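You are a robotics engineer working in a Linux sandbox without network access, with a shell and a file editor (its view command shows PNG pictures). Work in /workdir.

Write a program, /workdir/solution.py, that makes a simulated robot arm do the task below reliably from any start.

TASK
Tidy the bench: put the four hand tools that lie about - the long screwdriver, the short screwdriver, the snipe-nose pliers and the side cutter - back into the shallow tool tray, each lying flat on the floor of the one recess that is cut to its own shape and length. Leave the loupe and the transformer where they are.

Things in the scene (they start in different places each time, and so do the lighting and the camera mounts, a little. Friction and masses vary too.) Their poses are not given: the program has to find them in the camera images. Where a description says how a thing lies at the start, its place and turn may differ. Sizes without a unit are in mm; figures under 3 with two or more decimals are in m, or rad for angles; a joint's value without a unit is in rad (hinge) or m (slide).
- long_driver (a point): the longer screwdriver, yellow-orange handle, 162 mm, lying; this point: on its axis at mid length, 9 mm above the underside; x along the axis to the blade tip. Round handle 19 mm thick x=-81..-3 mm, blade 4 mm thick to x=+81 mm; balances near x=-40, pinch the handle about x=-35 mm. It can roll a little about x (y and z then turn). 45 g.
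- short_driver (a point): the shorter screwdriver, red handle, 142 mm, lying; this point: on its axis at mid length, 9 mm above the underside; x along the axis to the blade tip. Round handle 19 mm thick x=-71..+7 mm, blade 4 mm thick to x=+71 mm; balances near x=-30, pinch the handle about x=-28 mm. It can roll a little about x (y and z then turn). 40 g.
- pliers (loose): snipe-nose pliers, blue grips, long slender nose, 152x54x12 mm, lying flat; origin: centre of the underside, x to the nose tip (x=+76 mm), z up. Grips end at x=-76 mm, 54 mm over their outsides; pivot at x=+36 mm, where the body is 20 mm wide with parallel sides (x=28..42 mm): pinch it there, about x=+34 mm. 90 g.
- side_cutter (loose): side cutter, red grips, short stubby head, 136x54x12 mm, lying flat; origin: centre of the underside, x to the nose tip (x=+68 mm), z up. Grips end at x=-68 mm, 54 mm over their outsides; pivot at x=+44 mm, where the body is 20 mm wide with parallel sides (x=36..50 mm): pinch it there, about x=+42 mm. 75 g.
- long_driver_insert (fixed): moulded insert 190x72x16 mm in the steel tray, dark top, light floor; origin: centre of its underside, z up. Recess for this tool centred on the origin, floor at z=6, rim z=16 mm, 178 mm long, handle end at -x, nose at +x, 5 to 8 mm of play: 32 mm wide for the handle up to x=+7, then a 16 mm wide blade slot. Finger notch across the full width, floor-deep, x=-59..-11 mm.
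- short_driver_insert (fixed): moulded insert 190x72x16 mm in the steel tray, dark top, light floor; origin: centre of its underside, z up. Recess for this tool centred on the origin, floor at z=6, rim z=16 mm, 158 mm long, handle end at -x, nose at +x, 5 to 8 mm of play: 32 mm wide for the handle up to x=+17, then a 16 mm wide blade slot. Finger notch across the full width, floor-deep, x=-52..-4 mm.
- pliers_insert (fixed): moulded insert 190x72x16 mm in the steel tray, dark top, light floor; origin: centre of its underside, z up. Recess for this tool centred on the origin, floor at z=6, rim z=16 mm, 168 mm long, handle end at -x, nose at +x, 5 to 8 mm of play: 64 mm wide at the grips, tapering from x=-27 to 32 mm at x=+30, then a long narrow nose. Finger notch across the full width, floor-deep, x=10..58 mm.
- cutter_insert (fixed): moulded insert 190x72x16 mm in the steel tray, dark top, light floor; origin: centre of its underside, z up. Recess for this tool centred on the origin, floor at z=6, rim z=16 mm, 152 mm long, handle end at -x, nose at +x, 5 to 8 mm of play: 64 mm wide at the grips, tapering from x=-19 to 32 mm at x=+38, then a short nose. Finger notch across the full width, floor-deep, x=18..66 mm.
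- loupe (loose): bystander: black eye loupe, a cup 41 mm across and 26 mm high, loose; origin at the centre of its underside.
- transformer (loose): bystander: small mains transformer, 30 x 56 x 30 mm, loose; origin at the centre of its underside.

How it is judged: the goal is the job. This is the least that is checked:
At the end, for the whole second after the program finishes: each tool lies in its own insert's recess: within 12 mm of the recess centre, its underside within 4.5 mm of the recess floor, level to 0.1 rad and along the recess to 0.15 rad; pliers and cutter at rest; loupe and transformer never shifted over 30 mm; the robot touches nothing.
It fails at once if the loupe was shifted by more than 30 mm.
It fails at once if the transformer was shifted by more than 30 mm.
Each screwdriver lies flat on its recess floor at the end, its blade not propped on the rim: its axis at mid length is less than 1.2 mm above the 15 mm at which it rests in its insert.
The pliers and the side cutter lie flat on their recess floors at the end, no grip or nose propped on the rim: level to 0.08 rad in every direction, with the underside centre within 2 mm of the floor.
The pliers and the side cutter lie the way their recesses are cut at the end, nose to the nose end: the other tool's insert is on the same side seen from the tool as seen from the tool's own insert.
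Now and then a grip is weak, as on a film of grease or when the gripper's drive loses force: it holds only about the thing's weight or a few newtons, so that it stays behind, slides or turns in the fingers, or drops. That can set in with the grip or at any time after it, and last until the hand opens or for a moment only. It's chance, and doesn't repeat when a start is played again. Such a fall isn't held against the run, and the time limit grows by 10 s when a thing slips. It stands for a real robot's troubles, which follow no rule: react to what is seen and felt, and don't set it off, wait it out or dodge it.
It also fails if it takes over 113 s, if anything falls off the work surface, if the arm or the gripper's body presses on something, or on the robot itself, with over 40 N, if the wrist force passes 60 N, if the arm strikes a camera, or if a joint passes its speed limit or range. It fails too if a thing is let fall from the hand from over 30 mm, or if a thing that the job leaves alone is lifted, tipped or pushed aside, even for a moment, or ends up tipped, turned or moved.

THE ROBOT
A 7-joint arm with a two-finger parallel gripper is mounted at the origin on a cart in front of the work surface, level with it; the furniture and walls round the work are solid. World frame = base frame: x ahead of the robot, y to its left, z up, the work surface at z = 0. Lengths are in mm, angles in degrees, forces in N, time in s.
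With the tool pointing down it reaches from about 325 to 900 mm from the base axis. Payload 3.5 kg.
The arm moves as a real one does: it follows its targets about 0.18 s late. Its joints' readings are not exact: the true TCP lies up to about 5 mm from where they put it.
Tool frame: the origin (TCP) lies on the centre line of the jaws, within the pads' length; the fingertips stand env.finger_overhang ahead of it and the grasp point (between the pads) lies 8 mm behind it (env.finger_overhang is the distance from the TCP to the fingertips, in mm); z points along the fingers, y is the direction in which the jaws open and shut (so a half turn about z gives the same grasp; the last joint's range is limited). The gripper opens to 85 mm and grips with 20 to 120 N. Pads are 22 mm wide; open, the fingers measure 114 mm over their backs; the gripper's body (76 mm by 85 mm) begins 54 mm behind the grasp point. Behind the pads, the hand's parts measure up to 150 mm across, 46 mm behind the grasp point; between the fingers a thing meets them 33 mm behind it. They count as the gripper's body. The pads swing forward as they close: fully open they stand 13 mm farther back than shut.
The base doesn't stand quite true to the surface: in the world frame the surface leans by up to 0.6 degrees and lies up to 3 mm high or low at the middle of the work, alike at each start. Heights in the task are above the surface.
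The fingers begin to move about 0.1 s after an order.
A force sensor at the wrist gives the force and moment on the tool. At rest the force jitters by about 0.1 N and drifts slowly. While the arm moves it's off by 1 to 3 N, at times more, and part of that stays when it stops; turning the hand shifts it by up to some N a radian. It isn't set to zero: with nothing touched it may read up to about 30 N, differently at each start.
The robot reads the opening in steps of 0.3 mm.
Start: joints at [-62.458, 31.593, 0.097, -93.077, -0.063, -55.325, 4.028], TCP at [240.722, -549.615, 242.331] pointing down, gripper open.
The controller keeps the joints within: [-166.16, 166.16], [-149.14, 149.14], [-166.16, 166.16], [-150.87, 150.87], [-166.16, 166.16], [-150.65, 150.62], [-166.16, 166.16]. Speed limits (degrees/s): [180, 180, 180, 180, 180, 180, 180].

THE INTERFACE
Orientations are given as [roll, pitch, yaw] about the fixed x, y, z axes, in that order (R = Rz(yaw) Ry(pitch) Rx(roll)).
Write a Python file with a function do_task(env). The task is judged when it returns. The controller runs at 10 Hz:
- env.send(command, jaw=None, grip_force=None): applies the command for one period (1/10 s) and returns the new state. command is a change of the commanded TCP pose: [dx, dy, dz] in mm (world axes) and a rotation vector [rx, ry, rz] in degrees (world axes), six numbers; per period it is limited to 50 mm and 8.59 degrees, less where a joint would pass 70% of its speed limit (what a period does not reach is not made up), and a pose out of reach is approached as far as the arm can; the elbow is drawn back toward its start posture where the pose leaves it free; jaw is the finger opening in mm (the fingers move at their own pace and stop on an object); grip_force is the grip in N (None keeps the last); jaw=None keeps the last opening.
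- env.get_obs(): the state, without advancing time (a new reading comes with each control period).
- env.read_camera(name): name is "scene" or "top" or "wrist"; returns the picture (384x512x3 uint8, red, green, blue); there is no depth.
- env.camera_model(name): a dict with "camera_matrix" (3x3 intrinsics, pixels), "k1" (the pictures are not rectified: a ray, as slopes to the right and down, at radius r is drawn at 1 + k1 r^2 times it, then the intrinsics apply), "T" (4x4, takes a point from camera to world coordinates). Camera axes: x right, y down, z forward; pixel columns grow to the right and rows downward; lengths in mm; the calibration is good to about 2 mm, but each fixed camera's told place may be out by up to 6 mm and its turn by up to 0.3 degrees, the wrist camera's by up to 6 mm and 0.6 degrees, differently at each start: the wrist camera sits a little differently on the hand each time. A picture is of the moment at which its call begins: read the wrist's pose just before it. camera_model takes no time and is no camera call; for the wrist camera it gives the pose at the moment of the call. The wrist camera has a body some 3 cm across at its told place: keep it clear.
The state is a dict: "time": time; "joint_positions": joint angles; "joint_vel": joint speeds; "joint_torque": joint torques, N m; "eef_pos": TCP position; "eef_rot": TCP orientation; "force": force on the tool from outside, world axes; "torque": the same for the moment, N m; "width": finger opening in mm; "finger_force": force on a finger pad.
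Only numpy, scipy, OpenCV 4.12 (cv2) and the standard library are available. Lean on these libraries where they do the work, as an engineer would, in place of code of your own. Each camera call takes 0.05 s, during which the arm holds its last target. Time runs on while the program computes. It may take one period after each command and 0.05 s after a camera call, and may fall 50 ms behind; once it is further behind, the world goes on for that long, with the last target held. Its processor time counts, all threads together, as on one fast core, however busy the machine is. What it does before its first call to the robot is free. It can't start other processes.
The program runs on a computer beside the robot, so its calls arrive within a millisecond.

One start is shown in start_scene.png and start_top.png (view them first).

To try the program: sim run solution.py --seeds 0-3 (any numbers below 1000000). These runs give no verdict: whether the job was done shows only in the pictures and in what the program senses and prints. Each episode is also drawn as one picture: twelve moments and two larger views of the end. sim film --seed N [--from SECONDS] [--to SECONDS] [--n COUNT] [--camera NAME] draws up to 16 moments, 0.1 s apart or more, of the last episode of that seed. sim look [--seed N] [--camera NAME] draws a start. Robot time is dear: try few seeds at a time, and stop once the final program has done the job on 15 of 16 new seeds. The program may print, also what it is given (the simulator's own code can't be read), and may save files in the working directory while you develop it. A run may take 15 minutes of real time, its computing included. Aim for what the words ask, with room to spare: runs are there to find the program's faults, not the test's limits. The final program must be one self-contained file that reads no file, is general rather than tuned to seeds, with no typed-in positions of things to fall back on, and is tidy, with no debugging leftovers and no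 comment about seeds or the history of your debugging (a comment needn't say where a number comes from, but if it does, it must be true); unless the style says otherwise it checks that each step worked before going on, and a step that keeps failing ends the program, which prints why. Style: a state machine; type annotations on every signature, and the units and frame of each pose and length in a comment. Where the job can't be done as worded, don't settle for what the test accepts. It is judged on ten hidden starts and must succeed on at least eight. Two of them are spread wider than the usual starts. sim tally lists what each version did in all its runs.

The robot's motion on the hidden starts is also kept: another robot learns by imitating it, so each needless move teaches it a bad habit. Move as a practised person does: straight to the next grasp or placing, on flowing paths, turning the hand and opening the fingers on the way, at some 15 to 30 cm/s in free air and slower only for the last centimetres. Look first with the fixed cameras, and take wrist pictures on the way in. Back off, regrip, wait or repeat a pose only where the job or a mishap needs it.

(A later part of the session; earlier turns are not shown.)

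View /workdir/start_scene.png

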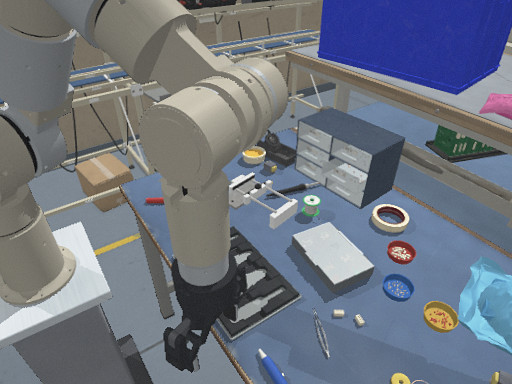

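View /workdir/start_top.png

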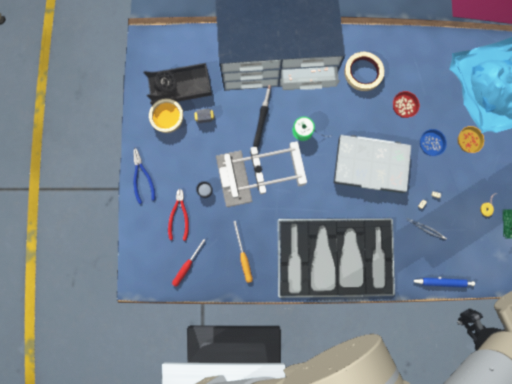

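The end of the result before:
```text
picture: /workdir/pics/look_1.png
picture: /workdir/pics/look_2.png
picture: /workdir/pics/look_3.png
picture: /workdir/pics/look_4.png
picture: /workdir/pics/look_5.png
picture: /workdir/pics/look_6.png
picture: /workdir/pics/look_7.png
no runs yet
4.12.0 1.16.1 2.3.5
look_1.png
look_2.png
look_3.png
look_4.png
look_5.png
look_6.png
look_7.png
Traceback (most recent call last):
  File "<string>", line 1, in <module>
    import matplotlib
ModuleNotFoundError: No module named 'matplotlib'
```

```bash
cd /workdir; python3 -c "
import cv2,numpy as np
I=[cv2.imread(f'pics/look_{i}.png') for i in range(1,8)]
print([i.shape for i in I])
cv2.imwrite('m.png',np.vstack([np.hstack(I[0:3]),np.hstack(I[3:6])]))
"
```

View /workdir/m.png

View /workdir/pics/look_7.png

```text
[(384, 512, 3), (384, 512, 3), (384, 512, 3), (384, 512, 3), (384, 512, 3), (384, 512, 3), (384, 512, 3)]
```

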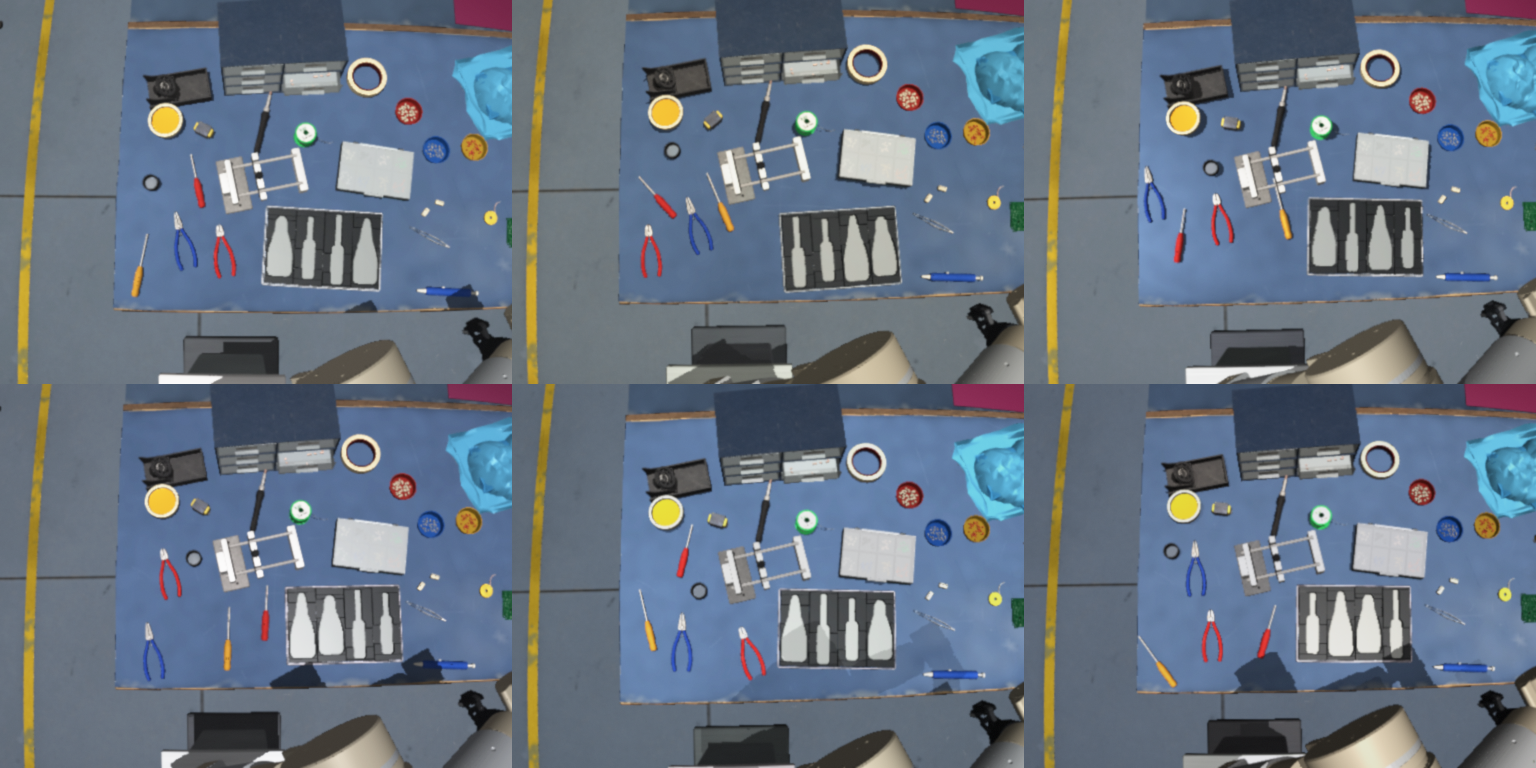

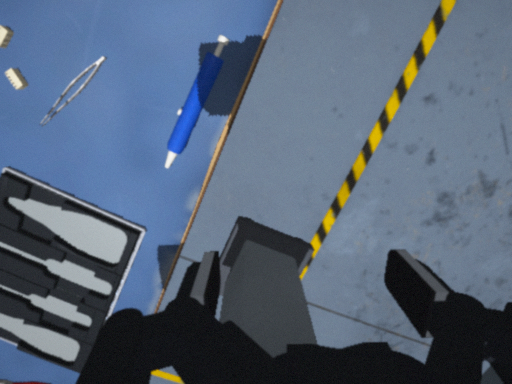

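```bash
cd /workdir; mkdir -p dev data; cat > dev/survey0.py <<'E'
import numpy as np, pickle, time
def do_task(env):
    np.set_printoptions(precision=3,suppress=True,linewidth=150)
    o=env.get_obs(); print(o); print(env.finger_overhang, [a for a in dir(env) if not a.startswith('_')])
    d={'obs':o}
    for n in ('top','scene','wrist'):
        m=env.camera_model(n); print(n,m); d[n]=(m,env.read_camera(n))
    pickle.dump(d,open('/workdir/data/s0_%d.pkl'%int(time.time()*1000),'wb'))
E
sim run dev/survey0.py --seeds 0; ls data pics
```

```text
seed 0: ran (1.45 s)
  peaks (forces smoothed over 0.04 s; joint_speed as a share of its limit): {'wrist_N': 0.23, 'joint_speed': 0.0}
  printed:
    {'time': 0.0, 'joint_positions': array([-62.462,  32.103,   0.187, -93.081,   0.004, -55.321,   4.028]), 'joint_vel': array([-0.352, -0.116, -0.271,  0.019,  0.082,  0.376,  0.014]), 'joint_torque': array([ -0.38 , -66.987,  -5.849,  18.776,  -1.218,  -0.121,   0.008]), 'eef_pos': array([ 241.389, -548.386,  236.79 ]), 'eef_rot': array([-179.933,    0.511,  -66.313]), 'force': array([  6.714,  12.887, -21.585]), 'torque': array([ 0.401, -0.026,  0.106]), 'finger_force': 0.0, 'width': 85.51400000000001}
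    11.0 ['IKError', 'camera_model', 'finger_overhang', 'get_obs', 'read_camera', 'send']
    top {'camera_matrix': array([[524.754,   0.   , 250.215],
           [  0.   , 524.754, 190.838],
           [  0.   ,   0.   ,   1.   ]]), 'k1': -0.1932029309045549, 'T': array([[   0.003,   -0.986,    0.165,  399.02 ],
           [  -1.   ,   -0.003,   -0.005,  -62.43 ],
           [   0.005,   -0.165,   -0.986, 1338.574],
           [   0.   ,    0.   ,    0.   ,    1.   ]])}
    scene {'camera_matrix': array([[352.643,   0.   , 247.28 ],
           [  0.   , 352.643, 187.759],
           [  0.   ,   0.   ,   1.   ]]), 'k1': -0.07134435542029934, 'T': array([[   0.85 ,   -0.33 ,    0.409,  148.623],
           [  -0.526,   -0.504,    0.686, -835.445],
           [  -0.021,   -0.798,   -0.602,  689.686],
           [   0.   ,    0.   ,    0.   ,    1.   ]])}
    wrist {'camera_matrix': array([[286.468,   0.   , 255.355],
           [  0.   , 286.468, 191.58 ],
           [  0.   ,   0.   ,   1.   ]]), 'k1': -0.04353839103668582, 'T': array([[  -0.916,   -0.383,   -0.123,  292.945],
           [  -0.402,    0.871,    0.282, -610.191],
           [  -0.001,    0.308,   -0.951,  367.237],
           [   0.   ,    0.   ,    0.   ,    1.   ]])}
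1 run
data:
s0_1799214626064.pkl

pics:
look_1.png
look_2.png
look_3.png
look_4.png
look_5.png
look_6.png
look_7.png
```

```bash
cd /workdir; cat > dev/survey1.py <<'E'
import numpy as np, pickle, time
from scipy.spatial.transform import Rotation as Ro
def do_task(env):
    np.set_printoptions(precision=2,suppress=True,linewidth=150)
    o=env.get_obs(); log=[]; pics=[]
    def pic(n='wrist'):
        o=env.get_obs(); m=env.camera_model(n); pics.append((n,o,m,env.read_camera(n)))
    for n in ('top','scene','wrist'): pic(n)
    cp=o['eef_pos'].copy(); cR=Ro.from_euler('xyz',o['eef_rot'],degrees=True)
    def go(p,yaw,T,jaw=None,every=0,hold=5):
        nonlocal cp,cR
        p0=cp.copy();R0=cR; R1=Ro.from_euler('xyz',[180,0,yaw],degrees=True); rv=(R1*R0.inv()).as_rotvec()
        n=int(T*10)
        for i in range(1,n+1+hold):
            s=min(i/n,1); s=s*s*(3-2*s)
            pn=p0+(np.array(p)-p0)*s; Rn=Ro.from_rotvec(rv*s)*R0
            o=env.send(list(pn-cp)+list((Rn*cR.inv()).as_rotvec(degrees=True)),jaw=jaw)
            cp,cR=pn,Rn; log.append((cp.copy(),cR.as_euler('xyz',degrees=True),o))
            if every and i%every==0 and i<n: pic()
        pic(); print(p,yaw,o['eef_pos'],o['eef_rot'],o['force'],o['width'])
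    go([420,-270,170],0,2.2,every=3)
    go([420,-270,90],0,0.8,jaw=40)
    go([420,-100,130],0,1.2,every=4)
    go([430,50,110],0,1.0,every=4)
    go([430,150,110],0,0.8,jaw=20)
    go([560,130,130],0,1.0,jaw=85)
    pic('top');pic('scene')
    pickle.dump((log,pics),open('/workdir/data/s1_%d.pkl'%int(time.time()*1000),'wb'))
E
sim run dev/survey1.py --seeds 0-2; ls data pics
```

```text
seed 0: ran (12.4 s)
  peaks (forces smoothed over 0.04 s; joint_speed as a share of its limit): {'wrist_N': 1.2, 'joint_speed': 0.17}
  printed:
    [420, -270, 170] 0 [ 419.35 -271.45  175.5 ] [179.92  -0.54  -0.04] [  6.12  12.5  -21.88] 85.51400000000001
    [420, -270, 90] 0 [ 419.5  -271.28   96.04] [179.91  -0.56  -0.03] [  6.22  12.95 -21.74] 40.04
    [420, -100, 130] 0 [ 418.8  -101.66  135.51] [179.93  -0.5   -0.11] [  6.05  12.7  -21.99] 40.04
    [430, 50, 110] 0 [429.32  48.24 115.63] [179.93  -0.52  -0.09] [  6.25  13.08 -21.95] 40.04
    [430, 150, 110] 0 [429.43 147.51 115.54] [179.89  -0.52  -0.18] [  6.08  12.55 -21.44] 20.02
    [560, 130, 130] 0 [558.71 128.95 135.05] [179.91  -0.45   0.  ] [  5.97  12.8  -21.74] 84.94200000000001
seed 1: ran (12.4 s)
  peaks (forces smoothed over 0.04 s; joint_speed as a share of its limit): {'wrist_N': 1.2, 'joint_speed': 0.17}
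  printed:
    [420, -270, 170] 0 [ 419.34 -271.46  175.5 ] [179.92  -0.54  -0.04] [  2.48 -11.32  -5.58] 85.51400000000001
    [420, -270, 90] 0 [ 419.5  -271.28   96.04] [179.91  -0.56  -0.03] [  2.33 -11.58  -5.7 ] 40.04
    [420, -100, 130] 0 [ 418.81 -101.66  135.51] [179.93  -0.5   -0.11] [  1.9  -11.38  -5.46] 40.04
    [430, 50, 110] 0 [429.32  48.24 115.63] [179.93  -0.52  -0.09] [  2.37 -11.48  -5.48] 40.04
    [430, 150, 110] 0 [429.42 147.52 115.55] [179.89  -0.52  -0.18] [  2.22 -11.55  -5.78] 20.02
    [560, 130, 130] 0 [558.71 128.95 135.05] [179.91  -0.45  -0.  ] [  2.56 -11.35  -5.45] 84.94200000000001
seed 2: ran (12.4 s)
  peaks (forces smoothed over 0.04 s; joint_speed as a share of its limit): {'wrist_N': 1.2, 'joint_speed': 0.17}
  printed:
    [420, -270, 170] 0 [ 419.34 -271.45  175.5 ] [179.92  -0.54  -0.05] [ -0.41  -4.82 -18.58] 85.51400000000001
    [420, -270, 90] 0 [ 419.5  -271.28   96.04] [179.91  -0.56  -0.03] [  0.09  -4.29 -18.25] 40.04
    [420, -100, 130] 0 [ 418.8  -101.66  135.51] [179.93  -0.5   -0.11] [ -0.42  -5.1  -18.75] 40.04
    [430, 50, 110] 0 [429.32  48.24 115.63] [179.93  -0.52  -0.09] [ -0.3   -4.68 -18.45] 40.04
    [430, 150, 110] 0 [429.42 147.52 115.54] [179.89  -0.52  -0.18] [ -0.42  -4.77 -18.52] 20.02
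    [560, 130, 130] 0 [558.71 128.95 135.05] [179.91  -0.45   0.  ] [ -0.28  -4.89 -18.62] 84.94200000000001
seed 0 drawn, picture: /workdir/pics/film_4_0.png
seed 1 drawn, picture: /workdir/pics/film_4_1.png
seed 2 drawn, picture: /workdir/pics/film_4_2.png
3 run
data:
s0_1799214626064.pkl
s1_1799214734632.pkl
s1_1799214736024.pkl
s1_1799214743908.pkl

pics:
film_4_0.png
film_4_1.png
film_4_2.png
look_1.png
look_2.png
look_3.png
look_4.png
look_5.png
look_6.png
look_7.png
```

```bash
cd /workdir; cat > dev/a1.py <<'E'
import pickle,glob,numpy as np,cv2
from scipy.spatial.transform import Rotation as Ro
np.set_printoptions(precision=2,suppress=True,linewidth=170)
for k,f in enumerate(sorted(glob.glob('data/s1_*'))):
    log,pics=pickle.load(open(f,'rb'))
    if k==0:
        for c,r,o in log[:45]: print(round(o['time'],2),c,o['eef_pos']-c,o['eef_rot'],o['force'],o['width'])
    W=[p for p in pics if p[0]=='wrist']
    for n,o,m,im in W[:1]+W[3:4]+W[-1:]:
        T=np.eye(4);T[:3,:3]=Ro.from_euler('xyz',o['eef_rot'],degrees=True).as_matrix();T[:3,3]=o['eef_pos']
        X=np.linalg.inv(T)@m['T']; print(X[:3,3],Ro.from_matrix(X[:3,:3]).as_euler('xyz',degrees=True),m['camera_matrix'].ravel()[[0,2,5]],m['k1'])
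    print(len(W))
    ims=[w[3] for w in W]
    if k==0:
        ims=ims[1:17]
        while len(ims)<16: ims.append(ims[0]*0)
        cv2.imwrite('m.png',np.vstack([np.hstack(ims[i:i+4]) for i in range(0,16,4)])[...,::-1])
E
python3 dev/a1.py
```

View /workdir/m.png

View /workdir/pics/film_4_0.png

```text
0.25 [ 242.46 -546.71  236.39] [-0.95 -1.64  0.37] [-179.93    0.51  -66.3 ] [  6.63  12.73 -21.65] 85.51400000000001
0.35 [ 245.55 -541.9   235.23] [-3.98 -6.24  2.12] [-179.93    0.42  -66.13] [  6.56  13.33 -21.28] 85.51400000000001
0.45 [ 250.45 -534.27  233.4 ] [ -7.73 -11.32   5.25] [-179.99    0.22  -65.42] [  6.7   12.65 -21.  ] 85.51400000000001
0.6 [ 256.96 -524.12  230.97] [ -8.31 -13.33   7.85] [-179.96    0.04  -63.52] [  6.26  12.64 -21.64] 85.51400000000001
0.7 [ 264.87 -511.78  228.01] [-12.26 -19.24   9.53] [180.    -0.04 -61.83] [  5.16  12.38 -21.52] 85.51400000000001
0.8 [ 274.   -497.56  224.6 ] [-14.43 -22.89  10.52] [-179.97   -0.05  -59.37] [  5.73  13.09 -22.43] 85.51400000000001
0.95 [ 284.13 -481.77  220.81] [-12.93 -21.38  10.82] [-179.93   -0.1   -55.36] [  6.33  12.06 -22.22] 85.51400000000001
1.05 [ 295.07 -464.72  216.72] [-17.39 -27.81  12.05] [179.99  -0.17 -52.59] [  5.96  12.6  -21.3 ] 85.51400000000001
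1.15 [ 306.61 -446.74  212.4 ] [-18.78 -30.22  12.46] [-179.96   -0.15  -48.99] [  7.25  12.96 -21.77] 85.51400000000001
1.3 [ 318.55 -428.12  207.94] [-15.69 -25.92  11.97] [-179.92   -0.21  -43.67] [  5.37  13.   -21.89] 85.51400000000001
1.4 [ 330.69 -409.19  203.4 ] [-19.72 -31.87  13.02] [179.99  -0.27 -40.29] [  5.92  14.44 -22.32] 85.51400000000001
1.5 [ 342.84 -390.26  198.85] [-20.28 -32.91  13.1 ] [-179.96   -0.26  -36.16] [  6.79  14.47 -21.85] 85.51400000000001
1.65 [ 354.78 -371.65  194.39] [-16.13 -26.58  11.98] [-179.93   -0.31  -30.37] [  7.07  14.39 -20.52] 85.51400000000001
1.75 [ 366.32 -353.66  190.07] [-19.16 -31.2   12.78] [179.98  -0.36 -26.91] [  5.73  13.67 -22.21] 85.51400000000001
1.85 [ 377.26 -336.62  185.98] [-18.91 -30.84  12.59] [-179.99   -0.37  -22.87] [  7.31  12.64 -22.5 ] 85.51400000000001
2.0 [ 387.39 -320.82  182.19] [-14.29 -23.53  11.08] [-179.97   -0.41  -17.51] [  6.46  13.01 -21.49] 85.51400000000001
2.1 [ 396.52 -306.6   178.78] [-15.9  -25.95  11.47] [179.95  -0.43 -14.48] [  5.52  12.61 -20.75] 85.51400000000001
2.2 [ 404.43 -294.26  175.82] [-14.58 -24.05  11.35] [179.95  -0.49 -11.16] [  4.44  12.53 -21.57] 85.51400000000001
2.35 [ 410.94 -284.12  173.39] [ -9.85 -16.45   9.67] [179.96  -0.52  -7.05] [  6.49  13.07 -22.23] 85.51400000000001
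2.45 [ 415.84 -276.48  171.56] [ -9.73 -15.98   9.25] [179.92  -0.5   -5.  ] [  5.74  13.7  -22.12] 85.51400000000001
2.55 [ 418.93 -271.67  170.4 ] [ -7.41 -12.23   8.24] [179.94  -0.51  -3.02] [  6.01  12.86 -21.92] 85.51400000000001
2.7 [ 420. -270.  170.] [-2.44 -4.83  6.48] [179.96  -0.53  -0.93] [  6.25  13.76 -22.63] 85.51400000000001
2.8 [ 420. -270.  170.] [-1.83 -2.96  5.86] [179.92  -0.48  -0.36] [  6.56  12.68 -22.27] 85.51400000000001
2.9 [ 420. -270.  170.] [-1.77 -1.69  5.4 ] [179.95  -0.44  -0.16] [  6.3   12.51 -21.7 ] 85.51400000000001
3.0 [ 420. -270.  170.] [-1.17 -1.58  5.48] [179.93  -0.49  -0.08] [  6.07  12.21 -21.73] 85.51400000000001
3.1 [ 420. -270.  170.] [-0.87 -1.51  5.5 ] [179.92  -0.51  -0.06] [  6.48  13.14 -21.87] 85.51400000000001
3.2 [ 420. -270.  170.] [-0.65 -1.45  5.5 ] [179.92  -0.54  -0.04] [  6.12  12.5  -21.88] 85.51400000000001
3.35 [ 420.   -270.    166.56] [-0.45 -1.43  8.85] [179.91  -0.56  -0.04] [  6.18  12.37 -21.31] 85.51400000000001
3.45 [ 420.  -270.   157.5] [-0.54 -1.35 16.2 ] [179.91  -0.55  -0.03] [  5.38  12.9  -20.86] 73.21600000000001
3.55 [ 420.   -270.    144.69] [ 0.64 -1.97 23.6 ] [179.84  -0.69  -0.03] [  6.56  11.93 -21.85] 58.916000000000004
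3.65 [ 420. -270.  130.] [ 0.16 -1.62 27.79] [179.9   -0.6   -0.03] [  5.23  12.81 -22.06] 44.044
3.75 [ 420.   -270.    115.31] [-0.3  -1.3  29.07] [179.96  -0.51  -0.03] [  5.96  12.81 -22.13] 40.04
3.85 [ 420.  -270.   102.5] [-0.45 -1.14 27.57] [180.    -0.46  -0.02] [  6.86  12.44 -21.4 ] 40.04
3.95 [ 420.   -270.     93.44] [-0.66 -0.95 22.92] [-179.97   -0.4    -0.02] [  6.03  13.28 -22.5 ] 40.04
4.05 [ 420. -270.   90.] [-0.99 -0.77 15.31] [-179.94   -0.36   -0.02] [  6.19  12.71 -22.09] 40.04
4.15 [ 420. -270.   90.] [-1.07 -0.81  8.87] [-179.96   -0.37   -0.02] [  6.    12.57 -22.33] 40.04
4.25 [ 420. -270.   90.] [-0.92 -0.97  6.67] [179.98  -0.45  -0.02] [  6.39  12.47 -21.61] 40.04
4.35 [ 420. -270.   90.] [-1.11 -0.95  6.26] [179.95  -0.49  -0.03] [  5.94  12.5  -22.1 ] 40.04
4.45 [ 420. -270.   90.] [-0.65 -1.21  6.24] [179.91  -0.55  -0.03] [  6.17  12.92 -22.18] 40.04
4.55 [ 420. -270.   90.] [-0.5  -1.28  6.04] [179.91  -0.56  -0.03] [  6.22  12.95 -21.74] 40.04
4.7 [ 420.   -266.66   90.79] [-0.45 -4.6   4.95] [179.9   -0.57  -0.05] [  5.8   12.51 -21.64] 40.04
4.8 [ 420.   -257.41   92.96] [ -0.29 -12.26   3.01] [179.9   -0.56  -0.08] [  5.88  11.97 -22.21] 40.04
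4.9 [ 420.   -243.44   96.25] [ -0.72 -20.01   0.61] [179.95  -0.46  -0.11] [  6.37  11.66 -21.71] 40.04
5.0 [ 420.   -225.93  100.37] [ -0.75 -26.54  -0.82] [179.95  -0.46  -0.09] [  6.73  11.54 -21.84] 40.04
5.15 [ 420.   -206.05  105.05] [  0.19 -26.19  -0.04] [179.93  -0.56   0.06] [  4.36  12.02 -22.78] 40.04
[  76.15  -22.33 -131.19] [-17.41   0.01  90.02] [286.47 255.36 191.58] -0.04353839103668582
[  76.15  -22.33 -131.2 ] [-17.41   0.01  90.02] [286.47 255.36 191.58] -0.04353839103668582
[  76.16  -22.33 -131.19] [-17.41   0.01  90.02] [286.47 255.36 191.58] -0.04353839103668582
18
[  76.16  -22.33 -131.2 ] [-17.41   0.01  90.02] [286.47 255.36 191.58] -0.04353839103668582
[  76.16  -22.33 -131.2 ] [-17.41   0.01  90.02] [286.47 255.36 191.58] -0.04353839103668582
[  76.15  -22.34 -131.2 ] [-17.41   0.01  90.02] [286.47 255.36 191.58] -0.04353839103668582
18
[  76.15  -22.33 -131.2 ] [-17.41   0.01  90.02] [286.47 255.36 191.58] -0.04353839103668582
[  76.15  -22.33 -131.19] [-17.41   0.01  90.02] [286.47 255.36 191.58] -0.04353839103668582
[  76.15  -22.33 -131.2 ] [-17.41   0.01  90.02] [286.47 255.36 191.58] -0.04353839103668582
18
```

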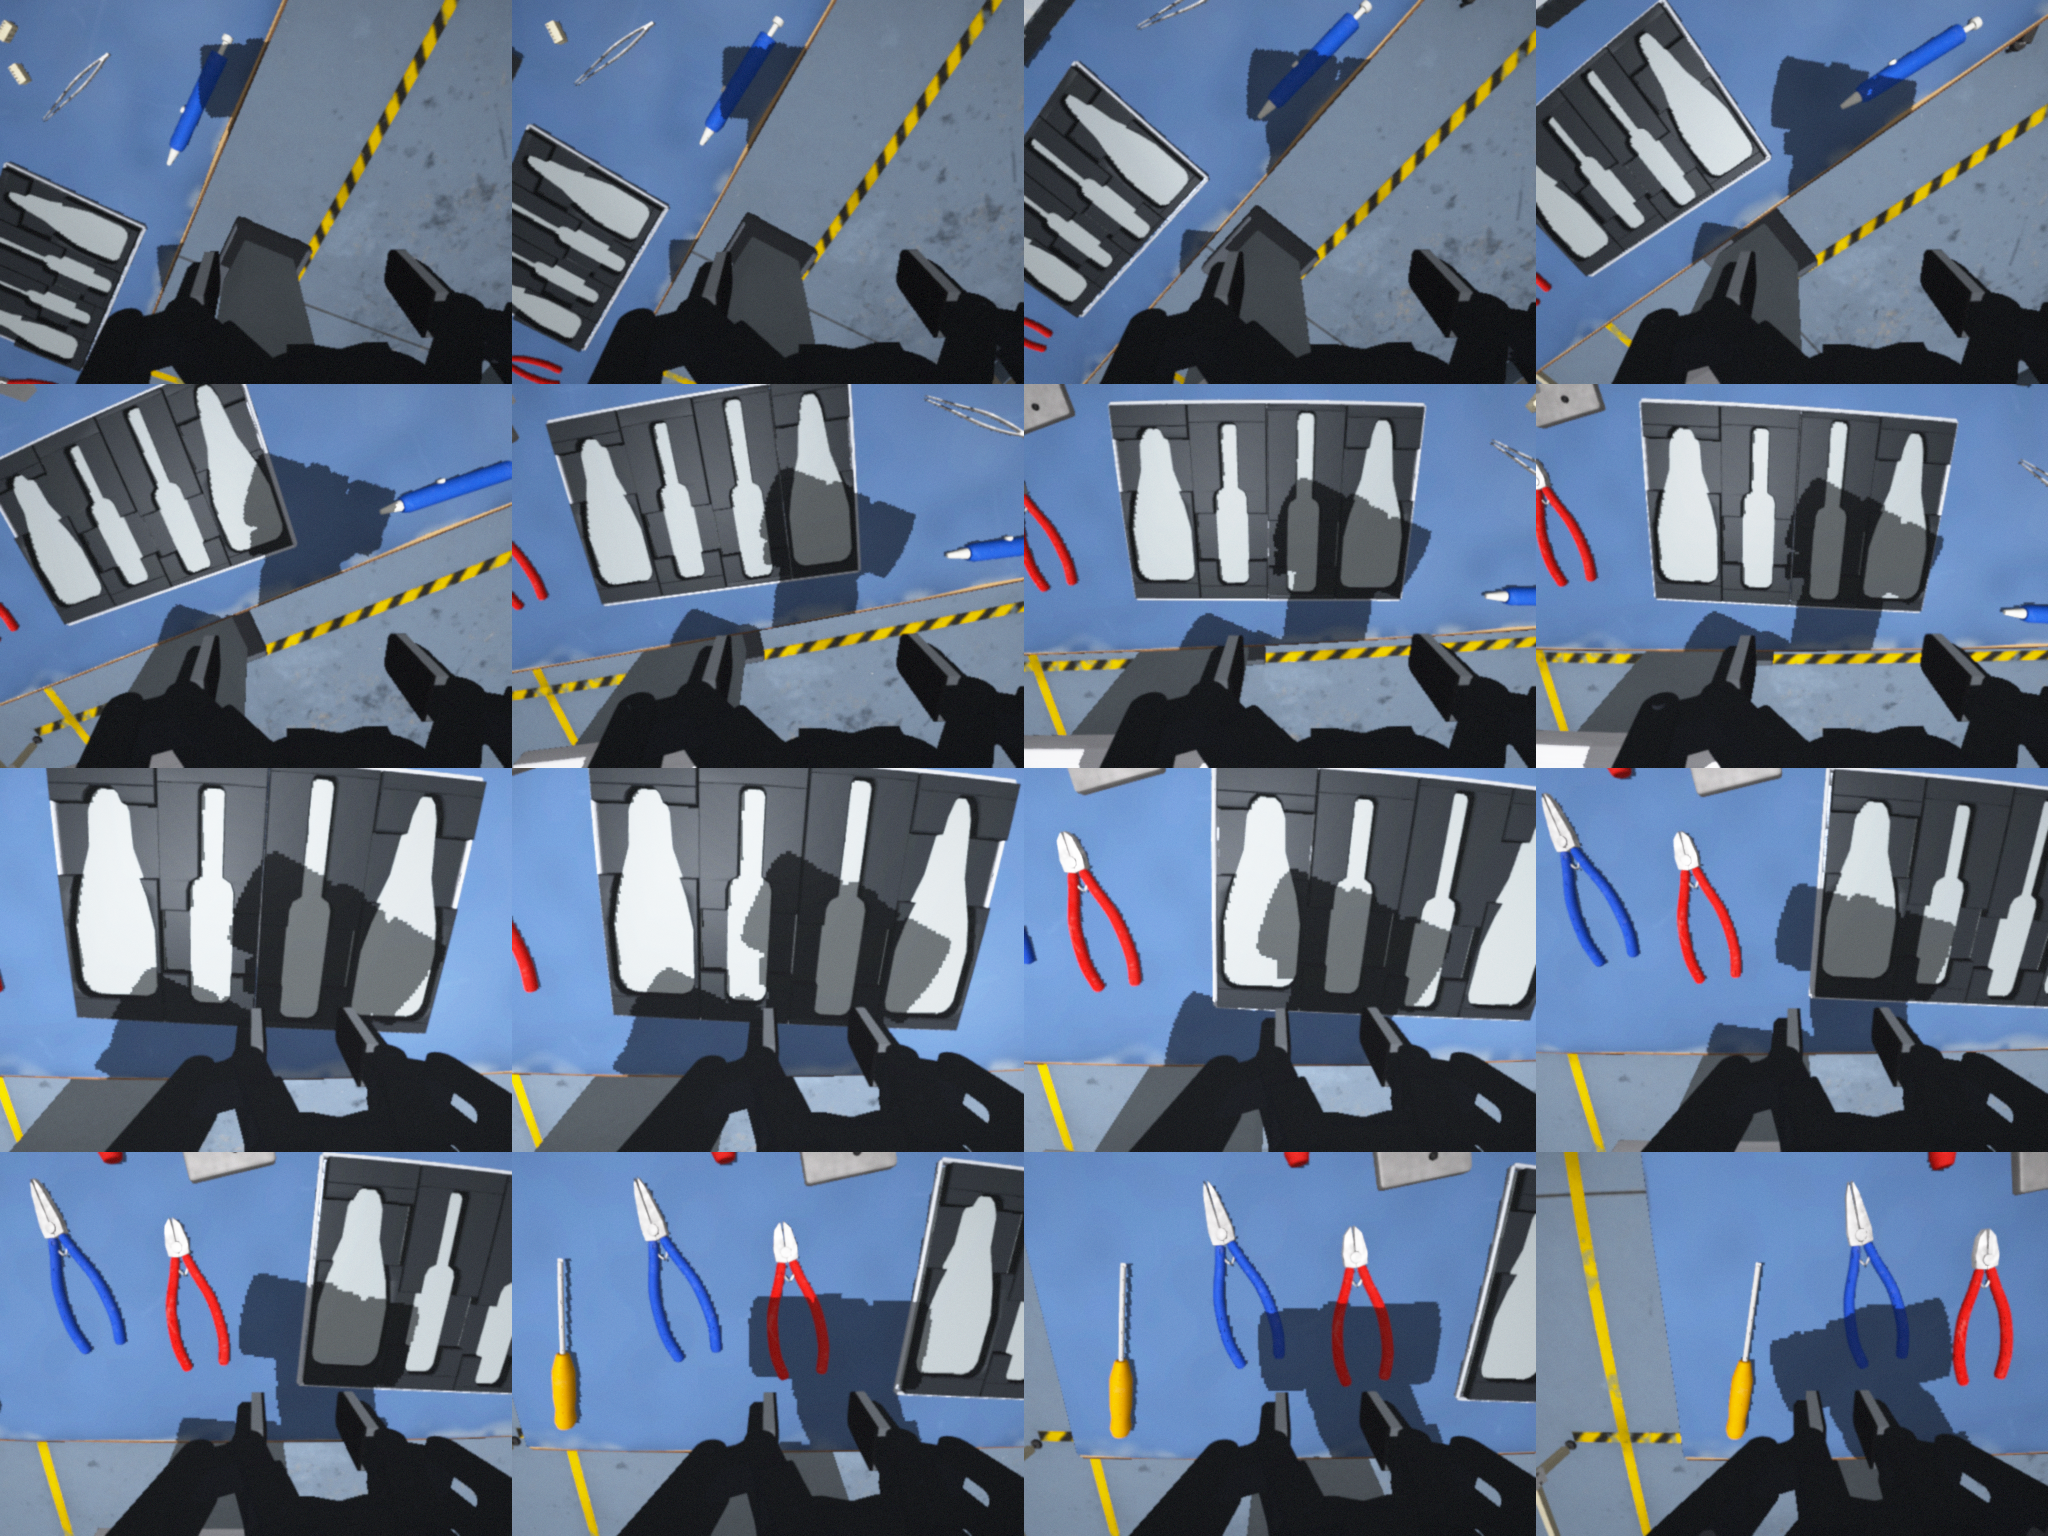

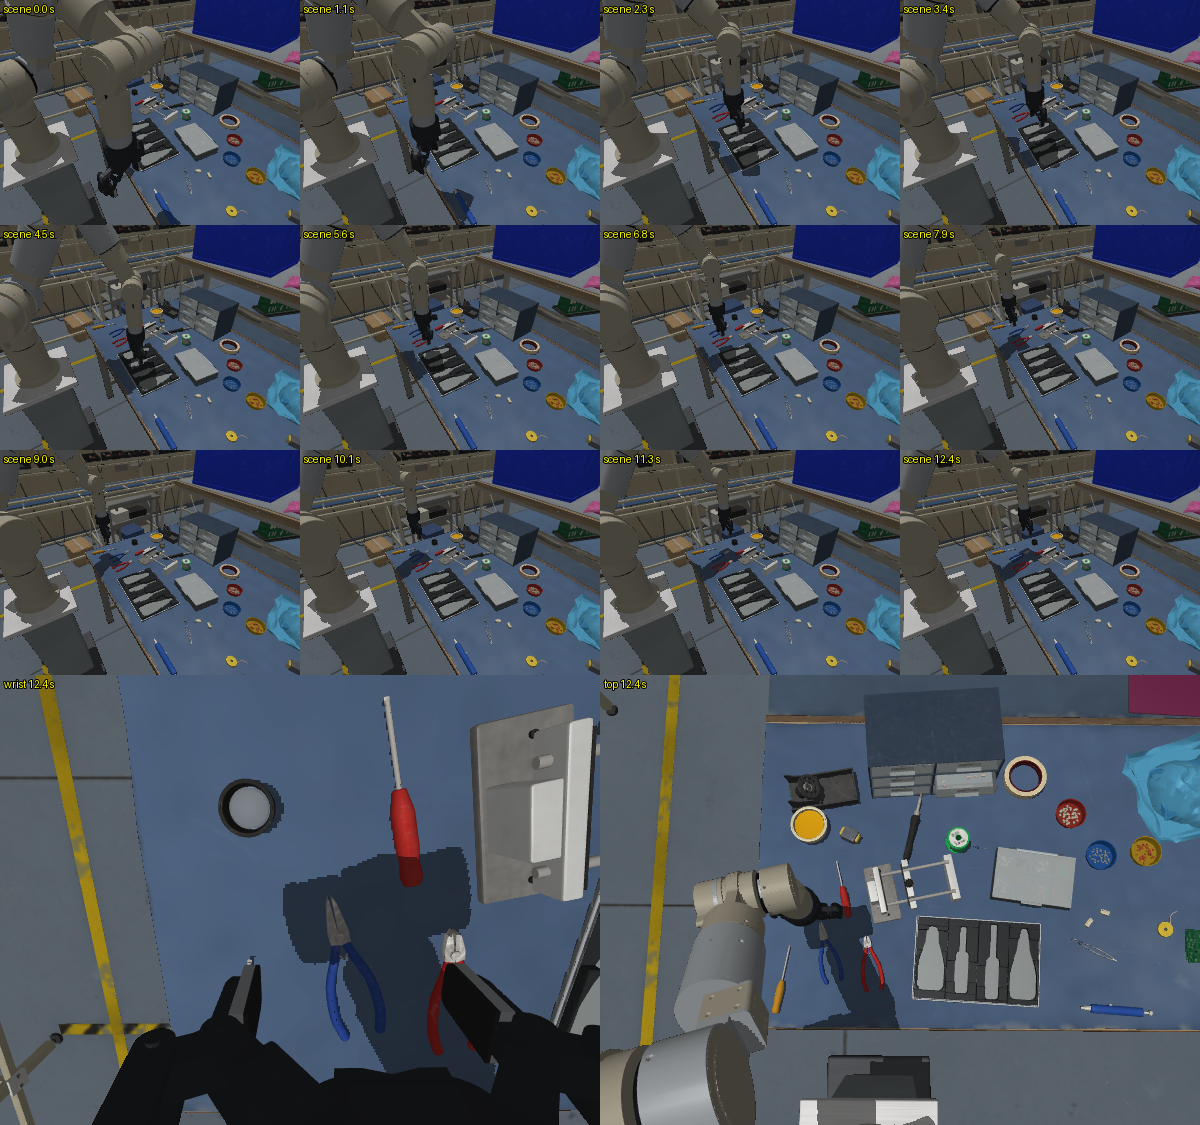

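```bash
cd /workdir; cat > dev/common.py <<'E'
import pickle,glob,numpy as np,cv2
from scipy.spatial.transform import Rotation as Ro
np.set_printoptions(precision=2,suppress=True,linewidth=170)
def hand(o):
    T=np.eye(4);T[:3,:3]=Ro.from_euler('xyz',o['eef_rot'],degrees=True).as_matrix();T[:3,3]=o['eef_pos'];return T
def proj(m,P,T=None):
    T=m['T'] if T is None else T
    c=(P-T[:3,3])@T[:3,:3]; s=c[...,:2]/c[...,2:]; s=s*(1+m['k1']*(s*s).sum(-1,keepdims=True)); K=m['camera_matrix']
    return s*[K[0,0],K[1,1]]+K[:2,2]
def grid(ims,n):
    ims=list(ims)
    while len(ims)%n: ims.append(ims[0]*0)
    return np.vstack([np.hstack(ims[i:i+n]) for i in range(0,len(ims),n)])
def save(im,f='/workdir/m.png'): cv2.imwrite(f,np.ascontiguousarray(im[...,::-1]))
E
cat > dev/a2.py <<'E'
from common import *
out=[]
for k,f in enumerate(sorted(glob.glob('data/s1_*'))):
    log,pics=pickle.load(open(f,'rb'))
    W=[p for p in pics if p[0]=='wrist']
    for i in (3,13,17):
        n,o,m,im=W[i]; T=hand(o); w=o['width']
        S=3; x0,y0=190,220
        c=cv2.resize(im[y0:y0+130,x0:x0+260],None,fx=S,fy=S,interpolation=cv2.INTER_CUBIC)
        c=(255*(c/255.)**0.6).astype(np.uint8)
        z=11-(56.8-np.sqrt(57.15**2-(w/2-6)**2))
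        for sg in(-1,1):
            P=np.array([[11,sg*w/2,z],[-11,sg*w/2,z],[11,sg*w/2,z-37],[11,sg*(w/2+7),z]])@T[:3,:3].T+T[:3,3]
            for u in proj(m,P): cv2.circle(c,tuple(int(v) for v in (u-[x0,y0]+.5)*S),2,(255,0,0),-1)
        out.append(c)
save(grid(out,3))
E
python3 dev/a2.py
```

View /workdir/m.png

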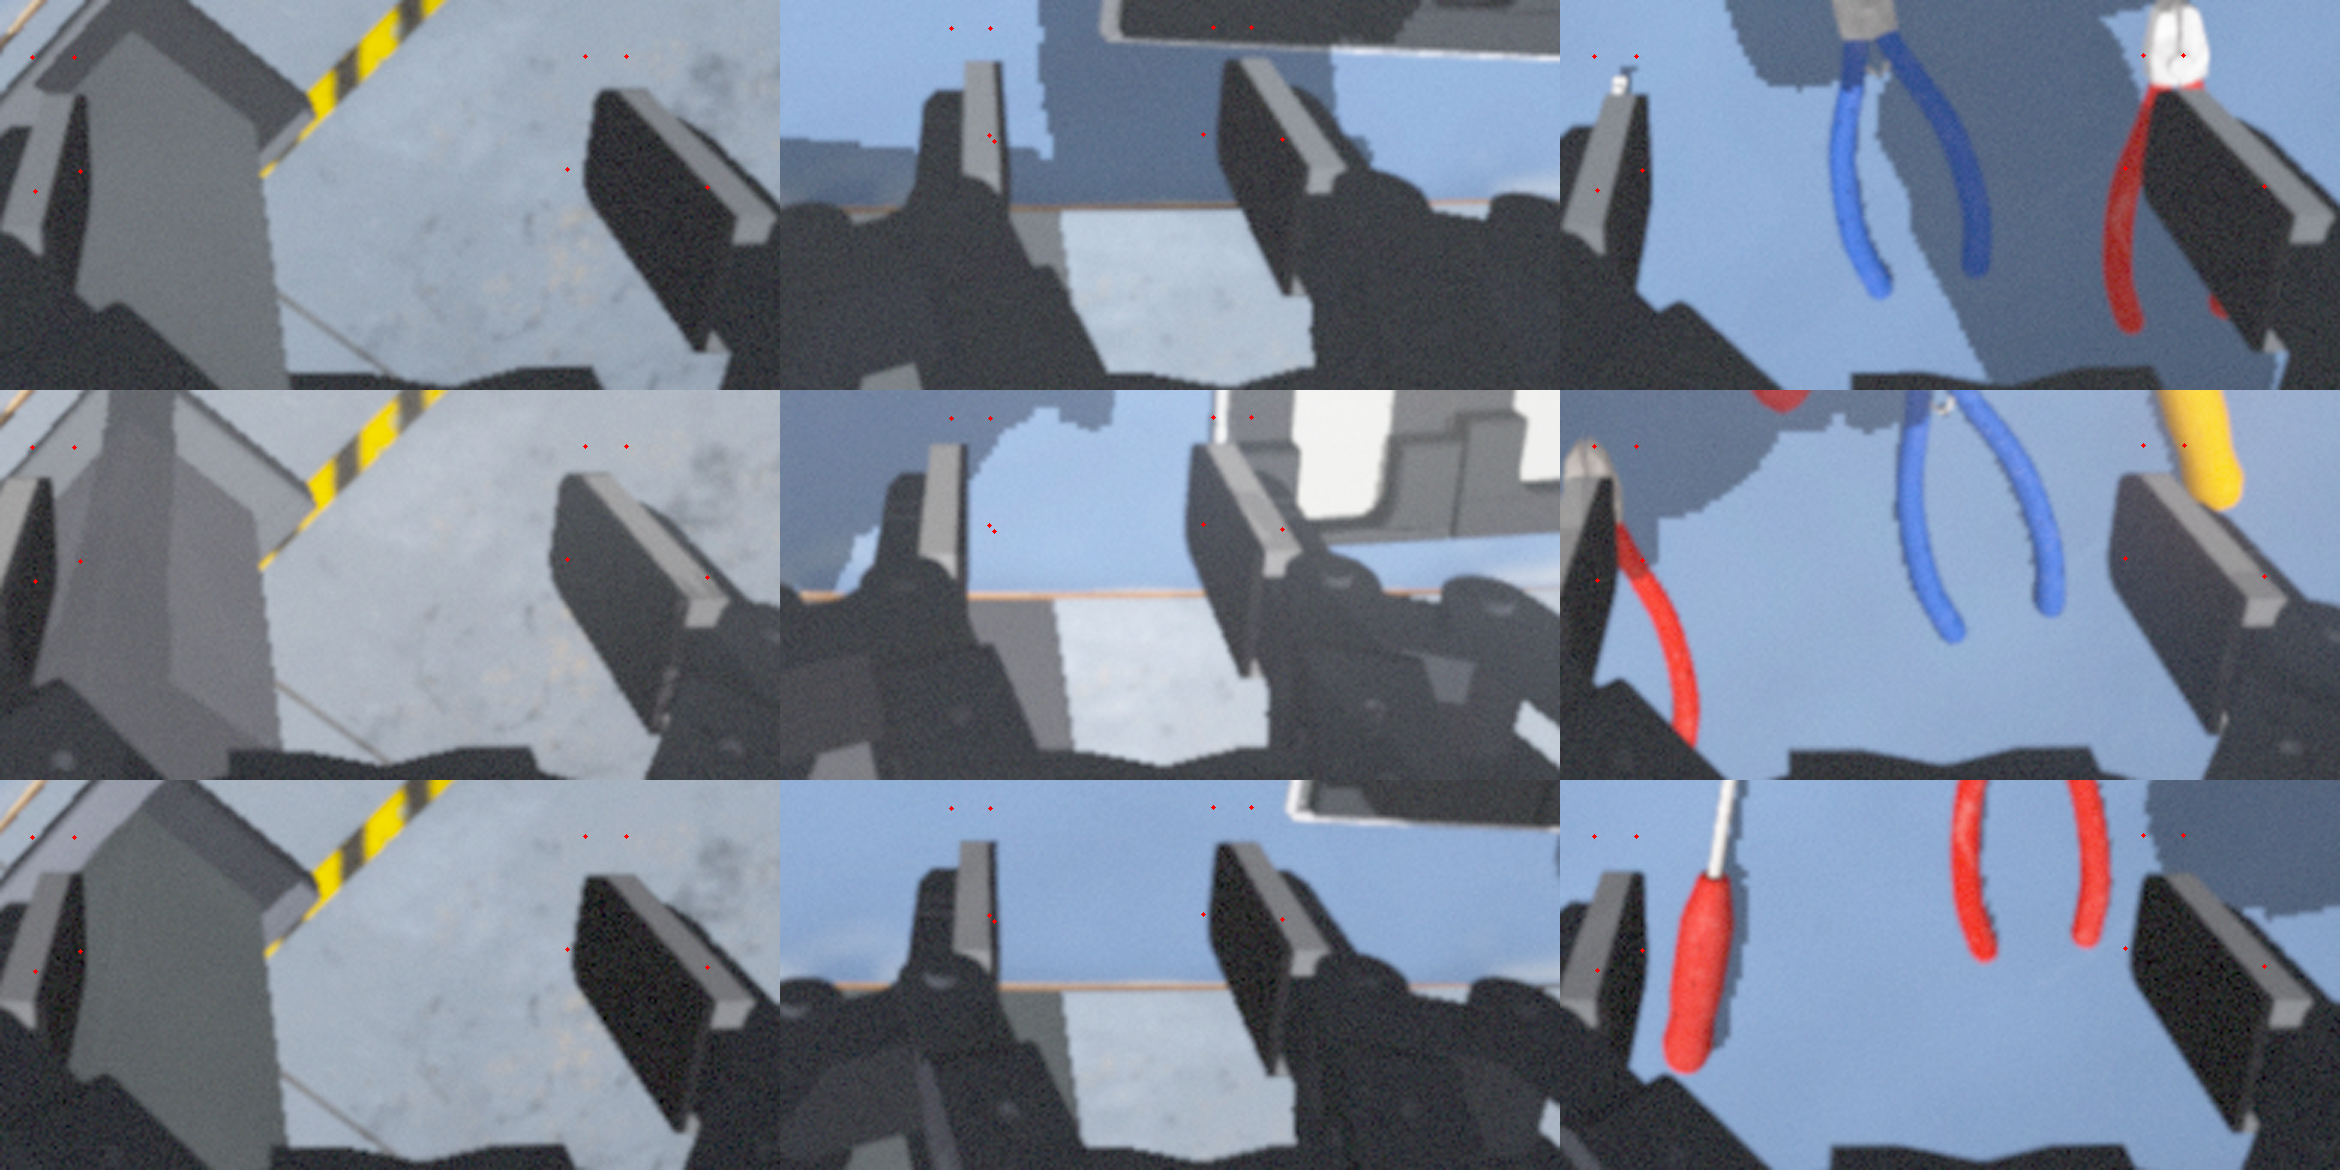

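```bash
cd /workdir; cat > dev/a3.py <<'E'
from common import *
def ortho(m,im,cx,cy,z,hx,hy,res):
    xs=np.arange(hx,-hx,-res);ys=np.arange(hy,-hy,-res)
    X,Y=np.meshgrid(xs+cx,ys+cy,indexing='ij')
    u=proj(m,np.stack([X,Y,X*0+z],-1)).astype(np.float32)
    return cv2.remap(im,u[...,0],u[...,1],cv2.INTER_CUBIC)
out=[]
for k,f in enumerate(sorted(glob.glob('data/s1_*'))):
    log,pics=pickle.load(open(f,'rb'))
    W=[p for p in pics if p[0]=='wrist']
    n,o,m,im=W[9]
    out.append(ortho(m,im,505,-260,8,125,180,0.36))
    n,o,m,im=W[15]
    out.append(ortho(m,im,520,80,8,125,180,0.36))
save(grid(out,2))
E
python3 dev/a3.py
```

View /workdir/m.png

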